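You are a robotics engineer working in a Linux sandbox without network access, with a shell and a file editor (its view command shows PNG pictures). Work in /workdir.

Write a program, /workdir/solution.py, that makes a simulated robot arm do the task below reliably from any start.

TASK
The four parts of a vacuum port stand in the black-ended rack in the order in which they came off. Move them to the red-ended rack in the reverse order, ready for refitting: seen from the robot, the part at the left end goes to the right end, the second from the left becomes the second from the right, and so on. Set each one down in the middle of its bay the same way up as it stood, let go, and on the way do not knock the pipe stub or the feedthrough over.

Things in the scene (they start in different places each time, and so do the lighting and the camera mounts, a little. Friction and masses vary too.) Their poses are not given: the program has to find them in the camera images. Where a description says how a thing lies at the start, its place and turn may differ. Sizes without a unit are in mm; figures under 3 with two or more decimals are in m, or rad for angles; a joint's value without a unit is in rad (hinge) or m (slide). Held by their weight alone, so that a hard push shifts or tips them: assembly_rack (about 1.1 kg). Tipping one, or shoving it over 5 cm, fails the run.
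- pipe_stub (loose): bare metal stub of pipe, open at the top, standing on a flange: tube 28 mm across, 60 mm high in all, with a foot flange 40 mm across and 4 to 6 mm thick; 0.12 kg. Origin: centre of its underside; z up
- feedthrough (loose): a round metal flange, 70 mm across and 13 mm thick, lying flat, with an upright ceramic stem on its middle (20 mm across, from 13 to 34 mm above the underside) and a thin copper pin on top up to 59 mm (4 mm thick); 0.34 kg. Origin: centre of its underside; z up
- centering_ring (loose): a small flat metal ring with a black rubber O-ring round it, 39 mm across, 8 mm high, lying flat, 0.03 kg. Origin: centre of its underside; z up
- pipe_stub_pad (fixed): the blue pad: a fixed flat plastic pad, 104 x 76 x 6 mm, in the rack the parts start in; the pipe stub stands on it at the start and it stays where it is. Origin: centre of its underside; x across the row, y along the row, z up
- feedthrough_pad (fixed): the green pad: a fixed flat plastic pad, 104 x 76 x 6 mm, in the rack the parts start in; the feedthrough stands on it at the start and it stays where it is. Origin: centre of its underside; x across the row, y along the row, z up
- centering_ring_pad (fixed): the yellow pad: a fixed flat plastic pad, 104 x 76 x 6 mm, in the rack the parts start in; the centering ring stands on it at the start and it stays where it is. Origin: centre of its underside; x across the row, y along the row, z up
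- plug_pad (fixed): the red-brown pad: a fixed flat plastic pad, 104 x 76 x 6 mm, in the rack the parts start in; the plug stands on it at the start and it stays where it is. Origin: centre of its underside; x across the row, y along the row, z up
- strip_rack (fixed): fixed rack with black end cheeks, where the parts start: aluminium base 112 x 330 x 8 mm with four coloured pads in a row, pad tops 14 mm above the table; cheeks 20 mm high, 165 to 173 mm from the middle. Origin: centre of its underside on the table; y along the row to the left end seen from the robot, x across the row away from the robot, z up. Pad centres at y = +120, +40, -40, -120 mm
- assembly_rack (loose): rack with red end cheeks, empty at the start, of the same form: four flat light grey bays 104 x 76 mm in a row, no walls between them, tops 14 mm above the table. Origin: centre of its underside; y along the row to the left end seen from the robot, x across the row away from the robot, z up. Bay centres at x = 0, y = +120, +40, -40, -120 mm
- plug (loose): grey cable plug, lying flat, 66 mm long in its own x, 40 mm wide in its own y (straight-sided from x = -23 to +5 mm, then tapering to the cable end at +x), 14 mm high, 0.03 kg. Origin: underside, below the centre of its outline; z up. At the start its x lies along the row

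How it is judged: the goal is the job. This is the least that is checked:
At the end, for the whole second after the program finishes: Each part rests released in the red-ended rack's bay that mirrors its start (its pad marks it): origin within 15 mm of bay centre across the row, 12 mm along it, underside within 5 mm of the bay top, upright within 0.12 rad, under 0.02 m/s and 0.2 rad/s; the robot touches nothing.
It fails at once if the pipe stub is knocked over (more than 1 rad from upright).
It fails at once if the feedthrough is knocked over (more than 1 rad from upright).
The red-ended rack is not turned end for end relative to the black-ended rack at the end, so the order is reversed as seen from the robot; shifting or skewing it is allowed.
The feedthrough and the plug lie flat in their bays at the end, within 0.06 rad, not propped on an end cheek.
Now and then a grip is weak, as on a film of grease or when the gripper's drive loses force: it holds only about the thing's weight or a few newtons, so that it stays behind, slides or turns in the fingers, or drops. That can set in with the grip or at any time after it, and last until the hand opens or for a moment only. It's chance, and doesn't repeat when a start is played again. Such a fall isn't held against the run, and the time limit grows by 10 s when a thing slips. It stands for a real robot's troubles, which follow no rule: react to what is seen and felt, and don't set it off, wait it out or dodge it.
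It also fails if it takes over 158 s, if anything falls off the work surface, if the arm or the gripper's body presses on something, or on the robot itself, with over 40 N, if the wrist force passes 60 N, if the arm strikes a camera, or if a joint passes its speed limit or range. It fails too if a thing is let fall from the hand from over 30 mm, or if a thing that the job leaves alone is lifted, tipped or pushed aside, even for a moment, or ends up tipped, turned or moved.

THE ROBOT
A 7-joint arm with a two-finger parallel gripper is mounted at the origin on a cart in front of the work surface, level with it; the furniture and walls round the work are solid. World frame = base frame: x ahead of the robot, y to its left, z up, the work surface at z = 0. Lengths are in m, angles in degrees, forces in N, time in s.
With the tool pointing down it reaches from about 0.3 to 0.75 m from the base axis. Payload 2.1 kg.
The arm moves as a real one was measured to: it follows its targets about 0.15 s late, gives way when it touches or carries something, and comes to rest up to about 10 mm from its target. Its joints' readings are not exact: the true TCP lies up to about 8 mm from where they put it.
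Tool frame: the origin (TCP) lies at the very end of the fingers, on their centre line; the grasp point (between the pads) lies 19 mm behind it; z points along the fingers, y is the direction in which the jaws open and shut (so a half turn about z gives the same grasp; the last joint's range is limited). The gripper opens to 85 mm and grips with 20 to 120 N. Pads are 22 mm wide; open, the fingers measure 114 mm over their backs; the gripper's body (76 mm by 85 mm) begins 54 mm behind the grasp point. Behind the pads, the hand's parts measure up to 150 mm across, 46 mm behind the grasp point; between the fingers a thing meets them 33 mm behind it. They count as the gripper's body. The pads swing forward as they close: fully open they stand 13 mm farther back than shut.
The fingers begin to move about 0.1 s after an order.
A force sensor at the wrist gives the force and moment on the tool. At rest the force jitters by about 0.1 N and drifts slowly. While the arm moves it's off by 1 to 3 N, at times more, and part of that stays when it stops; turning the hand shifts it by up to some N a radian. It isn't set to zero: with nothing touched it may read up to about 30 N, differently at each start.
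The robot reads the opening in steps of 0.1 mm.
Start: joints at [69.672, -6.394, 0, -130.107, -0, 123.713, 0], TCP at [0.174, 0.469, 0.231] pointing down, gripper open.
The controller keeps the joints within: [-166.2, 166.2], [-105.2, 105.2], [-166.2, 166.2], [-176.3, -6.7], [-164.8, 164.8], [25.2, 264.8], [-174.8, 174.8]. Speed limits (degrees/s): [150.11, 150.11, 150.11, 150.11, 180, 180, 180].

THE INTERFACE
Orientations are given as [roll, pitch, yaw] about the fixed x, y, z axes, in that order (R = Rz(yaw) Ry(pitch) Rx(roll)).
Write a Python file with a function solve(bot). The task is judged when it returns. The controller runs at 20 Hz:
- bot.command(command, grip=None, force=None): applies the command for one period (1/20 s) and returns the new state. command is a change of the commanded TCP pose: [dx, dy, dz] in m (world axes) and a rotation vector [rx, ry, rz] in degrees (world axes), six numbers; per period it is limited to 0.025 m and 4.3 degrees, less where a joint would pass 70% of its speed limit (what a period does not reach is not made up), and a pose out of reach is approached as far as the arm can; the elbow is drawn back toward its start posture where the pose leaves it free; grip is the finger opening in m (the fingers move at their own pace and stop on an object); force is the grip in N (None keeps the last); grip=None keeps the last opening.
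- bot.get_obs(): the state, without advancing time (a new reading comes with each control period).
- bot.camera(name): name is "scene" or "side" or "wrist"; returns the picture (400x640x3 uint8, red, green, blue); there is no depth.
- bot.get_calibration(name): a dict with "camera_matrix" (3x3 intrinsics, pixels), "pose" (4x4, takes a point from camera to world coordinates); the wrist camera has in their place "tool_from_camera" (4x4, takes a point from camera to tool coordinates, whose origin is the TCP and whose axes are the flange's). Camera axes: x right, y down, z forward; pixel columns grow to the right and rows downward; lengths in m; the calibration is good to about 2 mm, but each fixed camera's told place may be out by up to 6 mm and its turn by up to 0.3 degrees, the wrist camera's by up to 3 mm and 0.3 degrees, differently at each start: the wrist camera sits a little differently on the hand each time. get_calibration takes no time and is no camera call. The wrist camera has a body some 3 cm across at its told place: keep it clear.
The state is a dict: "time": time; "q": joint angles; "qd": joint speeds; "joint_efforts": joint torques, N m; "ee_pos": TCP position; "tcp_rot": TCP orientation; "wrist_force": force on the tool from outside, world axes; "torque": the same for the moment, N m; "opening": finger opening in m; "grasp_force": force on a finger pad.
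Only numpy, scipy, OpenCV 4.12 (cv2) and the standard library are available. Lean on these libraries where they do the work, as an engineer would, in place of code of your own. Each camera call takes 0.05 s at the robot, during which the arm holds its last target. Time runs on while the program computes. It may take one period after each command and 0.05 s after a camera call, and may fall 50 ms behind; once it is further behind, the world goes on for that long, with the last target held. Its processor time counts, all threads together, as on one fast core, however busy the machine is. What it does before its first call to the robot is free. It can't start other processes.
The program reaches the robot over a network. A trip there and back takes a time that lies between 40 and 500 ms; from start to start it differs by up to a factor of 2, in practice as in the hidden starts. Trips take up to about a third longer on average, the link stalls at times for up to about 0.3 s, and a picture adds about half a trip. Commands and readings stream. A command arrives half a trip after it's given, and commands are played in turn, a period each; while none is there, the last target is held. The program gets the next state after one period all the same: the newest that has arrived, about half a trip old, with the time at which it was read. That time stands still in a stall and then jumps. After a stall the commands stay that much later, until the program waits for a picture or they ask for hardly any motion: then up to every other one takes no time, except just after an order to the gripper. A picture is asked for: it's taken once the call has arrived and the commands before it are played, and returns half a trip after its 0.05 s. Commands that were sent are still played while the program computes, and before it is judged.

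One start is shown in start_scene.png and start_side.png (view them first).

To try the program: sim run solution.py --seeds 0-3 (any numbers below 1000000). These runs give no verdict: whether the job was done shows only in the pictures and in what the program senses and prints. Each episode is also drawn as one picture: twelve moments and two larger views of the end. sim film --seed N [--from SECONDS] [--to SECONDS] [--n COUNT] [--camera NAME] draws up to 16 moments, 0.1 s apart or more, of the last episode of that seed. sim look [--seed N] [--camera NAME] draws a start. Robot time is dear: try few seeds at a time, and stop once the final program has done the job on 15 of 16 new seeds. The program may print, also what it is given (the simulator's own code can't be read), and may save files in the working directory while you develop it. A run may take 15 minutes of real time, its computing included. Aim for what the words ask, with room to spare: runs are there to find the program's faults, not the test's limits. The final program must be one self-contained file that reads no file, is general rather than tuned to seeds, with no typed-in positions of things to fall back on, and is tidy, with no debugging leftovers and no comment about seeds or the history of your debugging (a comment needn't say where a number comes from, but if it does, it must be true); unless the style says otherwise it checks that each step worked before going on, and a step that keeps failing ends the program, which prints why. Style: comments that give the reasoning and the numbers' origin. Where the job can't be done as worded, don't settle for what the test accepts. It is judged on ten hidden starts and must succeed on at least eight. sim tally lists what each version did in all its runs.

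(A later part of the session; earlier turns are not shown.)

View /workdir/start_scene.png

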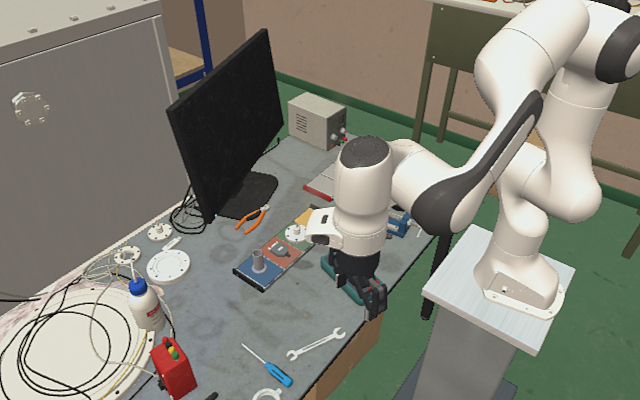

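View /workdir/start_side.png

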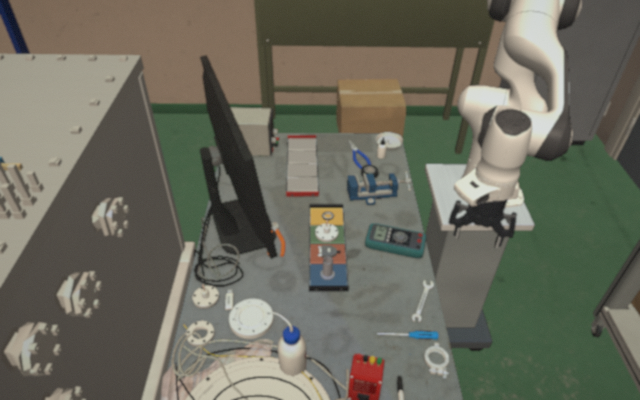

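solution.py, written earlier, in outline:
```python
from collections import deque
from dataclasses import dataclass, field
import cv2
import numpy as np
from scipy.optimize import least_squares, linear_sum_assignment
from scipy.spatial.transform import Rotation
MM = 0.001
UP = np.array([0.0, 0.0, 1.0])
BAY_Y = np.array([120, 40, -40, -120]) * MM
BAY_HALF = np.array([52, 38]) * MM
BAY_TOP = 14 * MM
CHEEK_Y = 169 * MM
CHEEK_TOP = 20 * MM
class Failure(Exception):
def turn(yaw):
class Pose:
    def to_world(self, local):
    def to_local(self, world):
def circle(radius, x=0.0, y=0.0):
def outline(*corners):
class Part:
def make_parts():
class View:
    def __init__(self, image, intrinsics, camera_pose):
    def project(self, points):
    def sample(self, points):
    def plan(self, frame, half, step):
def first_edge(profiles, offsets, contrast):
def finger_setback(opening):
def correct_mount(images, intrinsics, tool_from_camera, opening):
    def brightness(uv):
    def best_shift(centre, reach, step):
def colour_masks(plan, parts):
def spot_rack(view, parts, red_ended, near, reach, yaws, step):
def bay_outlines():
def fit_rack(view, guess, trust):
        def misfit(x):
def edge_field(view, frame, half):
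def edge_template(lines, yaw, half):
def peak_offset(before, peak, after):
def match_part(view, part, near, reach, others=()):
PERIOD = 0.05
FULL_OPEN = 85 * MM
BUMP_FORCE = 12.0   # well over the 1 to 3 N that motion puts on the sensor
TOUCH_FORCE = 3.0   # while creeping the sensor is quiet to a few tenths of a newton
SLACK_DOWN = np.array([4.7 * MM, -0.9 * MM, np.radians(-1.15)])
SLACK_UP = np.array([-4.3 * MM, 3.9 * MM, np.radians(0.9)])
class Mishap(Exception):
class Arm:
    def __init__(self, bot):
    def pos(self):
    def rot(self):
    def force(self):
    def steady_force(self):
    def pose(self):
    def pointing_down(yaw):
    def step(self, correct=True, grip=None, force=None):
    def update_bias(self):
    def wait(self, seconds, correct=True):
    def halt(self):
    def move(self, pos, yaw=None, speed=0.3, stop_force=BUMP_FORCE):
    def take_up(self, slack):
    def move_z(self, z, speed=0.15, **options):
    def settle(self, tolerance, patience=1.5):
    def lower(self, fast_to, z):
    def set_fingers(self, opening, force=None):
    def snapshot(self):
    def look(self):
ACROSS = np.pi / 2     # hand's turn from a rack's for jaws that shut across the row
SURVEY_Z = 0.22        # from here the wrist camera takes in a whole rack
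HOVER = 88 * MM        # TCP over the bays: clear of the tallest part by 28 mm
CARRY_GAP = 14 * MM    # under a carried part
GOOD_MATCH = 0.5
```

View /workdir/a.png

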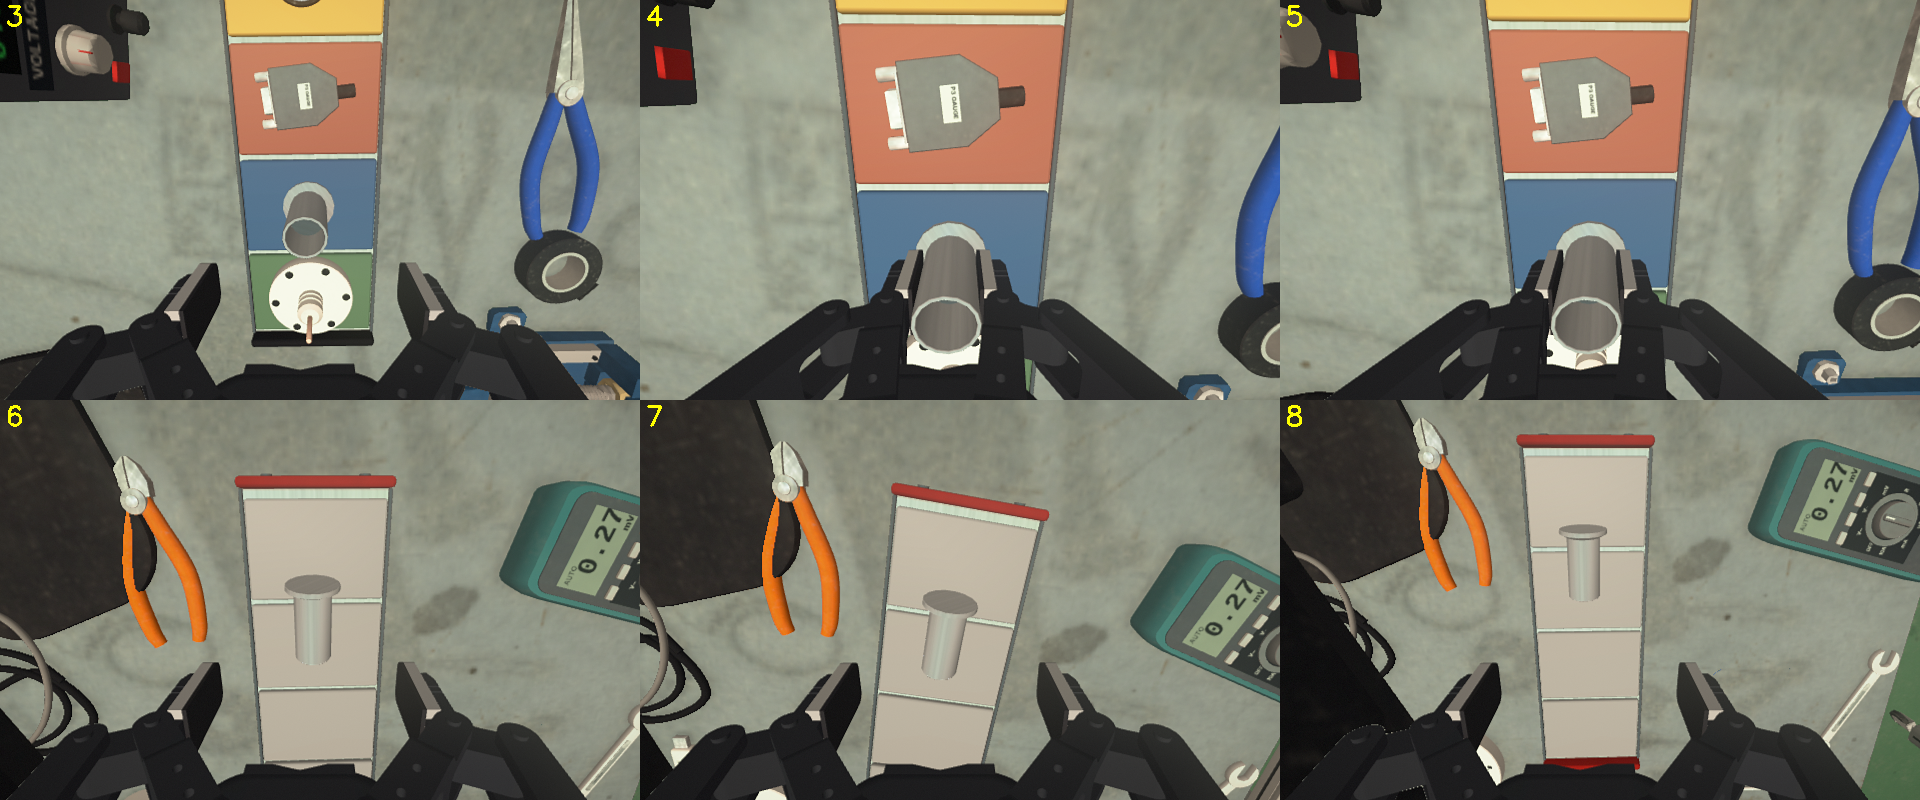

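```bash
cd /workdir; cat > t3.py <<'E'
import pickle,glob,sys,re
import solution as S
from solution import *
np.set_printoptions(precision=1,suppress=True,linewidth=200)
ls=S.least_squares;last={}
def w(*a,**k):
    r=ls(*a,**k);last['x']=r.x;last['n']=len(r.fun);return r
S.least_squares=w
for f in sorted(glob.glob('d/r*.pkl')):
    D=pickle.load(open(f,'rb'));K=D['cal']['wrist']['camera_matrix'];print(f)
    n=0
    for l in open(f[:-3]+'txt'):
        m=re.match(r'\s*\S+ \[(\d+)\] rack \[(.*?)\] (\S+)',l)
        if not m:continue
        i=int(m[1]);n+=1
        if n==1:i=1
        _,im,o=D['I'][i];W=np.eye(4);W[:3,:3]=Rotation.from_euler('xyz',o['tcp_rot'],degrees=True).as_matrix();W[:3,3]=o['ee_pos']
        g=Pose(np.array(m[2].split(),float)/1e3,np.radians(float(m[3])));g.pos[2]=.0185
        p=fit_rack(View(im,K,W@D['mount']),g,.003)
        print(f"  {i} y{g.to_local(o['ee_pos'])[1]*1e3:.0f} h{o['ee_pos'][2]*1e3:.0f} n{last['n']} z{last['x'][2]*1e3:.1f} in{last['x'][4]*1e3:.2f}",end=';')
    print()
E
python3 t3.py; grep -h -E "creep|fingers" d/r2214946*.txt d/r2215185*.txt; grep -B6 -A8 slipped d/r2215185*.txt
```

```text
d/r2211266_1268.pkl
  1 y-23 h218 n184 z19.2 in1.46;  2 y-14 h219 n196 z17.9 in1.47;  3 y120 h106 n114 z18.5 in1.33;  5 y-122 h107 n55 z17.7 in1.22;  6 y-118 h107 n123 z15.8 in1.11;  7 y-42 h108 n168 z18.0 in1.28;  9 y42 h60 n115 z17.7 in1.33;  10 y44 h104 n157 z18.0 in1.36;  11 y38 h106 n167 z18.3 in1.32;  13 y-38 h88 n108 z18.1 in1.27;  14 y-38 h104 n162 z18.1 in1.28;  15 y-124 h107 n125 z17.0 in1.29;  16 y-120 h105 n176 z16.5 in1.08;  18 y127 h91 n100 z18.8 in1.44;  19 y126 h103 n112 z18.6 in1.45;
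d/r2214523_1435.pkl
  1 y-34 h221 n197 z18.9 in1.26;  2 y-35 h221 n149 z16.1 in0.84;  3 y120 h108 n114 z18.9 in1.11;  6 y-76 h107 n151 z15.4 in0.98;  7 y-90 h107 n134 z17.7 in1.01;
d/r2214946_1431.pkl
  1 y-16 h221 n186 z18.7 in1.61;  2 y-8 h219 n197 z17.8 in1.57;  3 y38 h105 n156 z18.3 in1.43;  6 y-39 h109 n99 z19.1 in1.55;  7 y-40 h109 n170 z17.5 in1.47;  8 y-125 h107 n117 z16.8 in1.60;  11 y115 h61 n107 z18.8 in1.39;  12 y122 h108 n112 z18.5 in1.42;  13 y119 h104 n119 z18.2 in1.32;  16 y-120 h90 n70 z17.2 in1.41;  17 y-119 h106 n119 z16.9 in1.35;  18 y-40 h105 n173 z19.0 in1.53;  19 y-40 h106 n189 z18.2 in1.21;  22 y49 h90 n116 z18.8 in1.41;  23 y46 h107 n157 z18.2 in1.51;
d/r2215185_1436.pkl
  1 y-33 h221 n192 z18.4 in1.44;  2 y-29 h219 n197 z18.1 in1.41;  3 y-122 h106 n102 z17.9 in1.21;  6 y115 h56 n104 z18.4 in1.52;  7 y122 h108 n113 z18.4 in1.49;  8 y-39 h105 n164 z18.3 in1.36;  11 y42 h108 n113 z19.3 in1.51;  12 y40 h107 n160 z18.3 in1.48;  13 y37 h107 n169 z19.8 in1.45;  16 y-39 h91 n114 z17.8 in1.40;  17 y-40 h106 n162 z17.5 in1.38;  18 y115 h110 n121 z19.2 in1.47;  19 y121 h107 n173 z18.7 in1.19;  21 y117 h106 n175 z18.0 in1.24;  22 y116 h106 n120 z19.5 in1.46;  23 y121 h106 n172 z19.2 in1.23;  26 y-112 h90 n66 z17.0 in1.13;  27 y-112 h106 n123 z16.7 in1.19;
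d/r2215263_1432.pkl
  1 y-41 h218 n197 z18.8 in1.54;  2 y-39 h219 n180 z17.2 in1.30;  3 y116 h105 n115 z19.1 in1.61;  6 y-124 h61 n42 z18.4 in1.64;  7 y-125 h108 n121 z16.5 in1.21;  8 y-40 h108 n168 z16.8 in1.09;  11 y38 h105 n114 z19.1 in1.67;  12 y37 h108 n159 z18.7 in1.55;  13 y-126 h106 n125 z16.7 in1.00;  15 y-115 h108 n127 z15.4 in1.07;  16 y-118 h108 n125 z15.9 in1.05;  19 y113 h96 n103 z19.4 in1.60;  20 y113 h109 n115 z19.4 in1.60;  21 y37 h106 n166 z18.0 in1.39;  22 y39 h107 n181 z19.1 in1.32;  25 y-32 h92 n110 z18.2 in1.65;  26 y-32 h107 n161 z18.1 in1.47;
  14.5 [3] creep False z-target 1.2 xy err [-0.3 -0.2] rot [180.   -0.   82.2] lag 0.24
  15.1 [3] fingers 26.9 [540.5 307.5  37.2] gf 49
  23.3 [6] creep True z-target 24.2 xy err [-0.  0.] rot [180.    0.   81.2] lag 0.27
  23.9 [6] fingers 58.0 [ 601.3 -203.3   37.2] gf 0
  30.6 [8] creep False z-target 4.0 xy err [0.9 0.2] rot [180.   -0.1  82.4] lag 0.24
  31.6 [8] fingers 17.7 [519.2 149.2  34. ] gf 59
  37.6 [11] creep True z-target 23.8 xy err [-0.   0.1] rot [179.8  -0.3  81.7] lag 0.23
  38.4 [11] fingers 50.0 [623.  -41.7  34.8] gf 0
  46.3 [13] creep False z-target 1.0 xy err [1.  0.7] rot [179.9  -0.1  82.2] lag 0.22
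  47.0 [13] fingers 36.3 [554.1 385.5  19.1] gf 30
  55.6 [16] creep True z-target 25.5 xy err [-0.  0.] rot [180.    0.   81.5] lag 0.21
  56.2 [16] fingers 61.0 [ 592.2 -281.3   18.8] gf 0
  68.3 [19] creep False z-target -0.3 xy err [0.  0.5] rot [-179.9    0.    -5.8] lag 0.22
  69.0 [19] fingers 38.8 [543.7 224.4  19.5] gf 41
  78.1 [22] creep True z-target 25.1 xy err [-0.1 -0. ] rot [179.8   0.1  81.9] lag 0.21
  78.7 [22] fingers 62.0 [ 616.6 -116.2   20.5] gf 0
  12.6 [3] creep False z-target 0.8 xy err [ 0.6 -0.4] rot [179.8   0.2  82.4] lag 0.30
  13.3 [3] fingers 26.9 [520.5 227.3  36.5] gf 49
  18.1 [6] creep True z-target 24.7 xy err [0.  0.1] rot [180.   -0.2  84.2] lag 0.26
  18.7 [6] fingers 58.0 [581.3  43.   36.6] gf 0
  24.7 [8] creep False z-target 1.1 xy err [ 0.6 -0.7] rot [179.7   0.3  82.5] lag 0.24
  25.3 [8] fingers 17.6 [530.2 305.1  35.8] gf 59
  32.5 [11] creep True z-target 23.7 xy err [ 0. -0.] rot [180.    0.   83.9] lag 0.23
  33.1 [11] fingers 50.0 [574.5 -39.   35.3] gf 0
  41.4 [13] creep False z-target 0.7 xy err [-0.9 -0.9] rot [180.   -0.   82.3] lag 0.23
  42.0 [13] fingers 36.2 [535.7 387.3  21.7] gf 30
  50.5 [16] creep True z-target 26.0 xy err [-0.1 -0. ] rot [179.9  -0.   83.9] lag 0.22
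  51.3 [16] fingers 61.0 [ 567.7 -119.3   20.9] gf 0
  63.7 [19] creep False z-target 0.6 xy err [0.1 0.1] rot [180.    0.   -3.3] lag 0.22
  64.3 [19] fingers 38.8 [554.3 461.3  21.1] gf 41
  65.9 [20] fingers 0.0 [551.7 459.5  87.6] gf 0
  66.8 [20] fingers 62.0 [550.1 458.3  85.5] gf 0
  76.3 [23] creep False z-target 0.6 xy err [1.1 0.3] rot [180.   -0.1  -1.6] lag 0.22
  77.0 [23] fingers 38.8 [557.4 462.   20.2] gf 41
  87.9 [26] creep True z-target 26.2 xy err [-0. -0.] rot [-179.9   -0.    84.3] lag 0.23
  88.6 [26] fingers 62.0 [ 558.3 -190.7   18.7] gf 0
  58.1 [18] match plug 0.78 reach 0.02 at [547.7 460.6  19.3] d [-3.6 -0.4  0. ] 176.7
  60.9 [19] rack [531.9 344.3  18.7] -8.1 d [-0.3  0.  -0.6]
  61.0 [19] match plug 0.86 reach 0.02 at [547.4 460.9  18.7] d [-0.3  0.3  0. ] 176.4
  63.7 [19] creep False z-target 0.6 xy err [0.1 0.1] rot [180.    0.   -3.3] lag 0.22
  64.3 [19] fingers 38.8 [554.3 461.3  21.1] gf 41
  64.7 [20] match plug 0.86 reach 0.008 at [547.8 461.6  18.7] d [ 0.4 -0.1  0. ] 176.8
  65.5 [20] >> plug: it slipped out of the grip
  65.9 [20] fingers 0.0 [551.7 459.5  87.6] gf 0
  66.8 [20] fingers 62.0 [550.1 458.3  85.5] gf 0
  67.8 [21] rack [531.6 342.3  18. ] -7.9 d [-0.3 -2.  -0.8]
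  68.1 [21] match plug 0.85 reach 0.02 at [548.4 459.8  18. ] d [3.3 0.  0. ] 177.0
  68.1 [21] >> plug: it stands 658 mm off centre
  70.7 [22] rack [534.9 343.   19.5] -7.3 d [3.3 0.7 1.6]
  70.9 [22] match plug 0.76 reach 0.02 at [551.1 460.5  19.5] d [2.7 0.7 0. ] 178.3
  73.5 [23] rack [531.7 343.6  19.3] -8.2 d [-3.2  0.6 -0.3]
```

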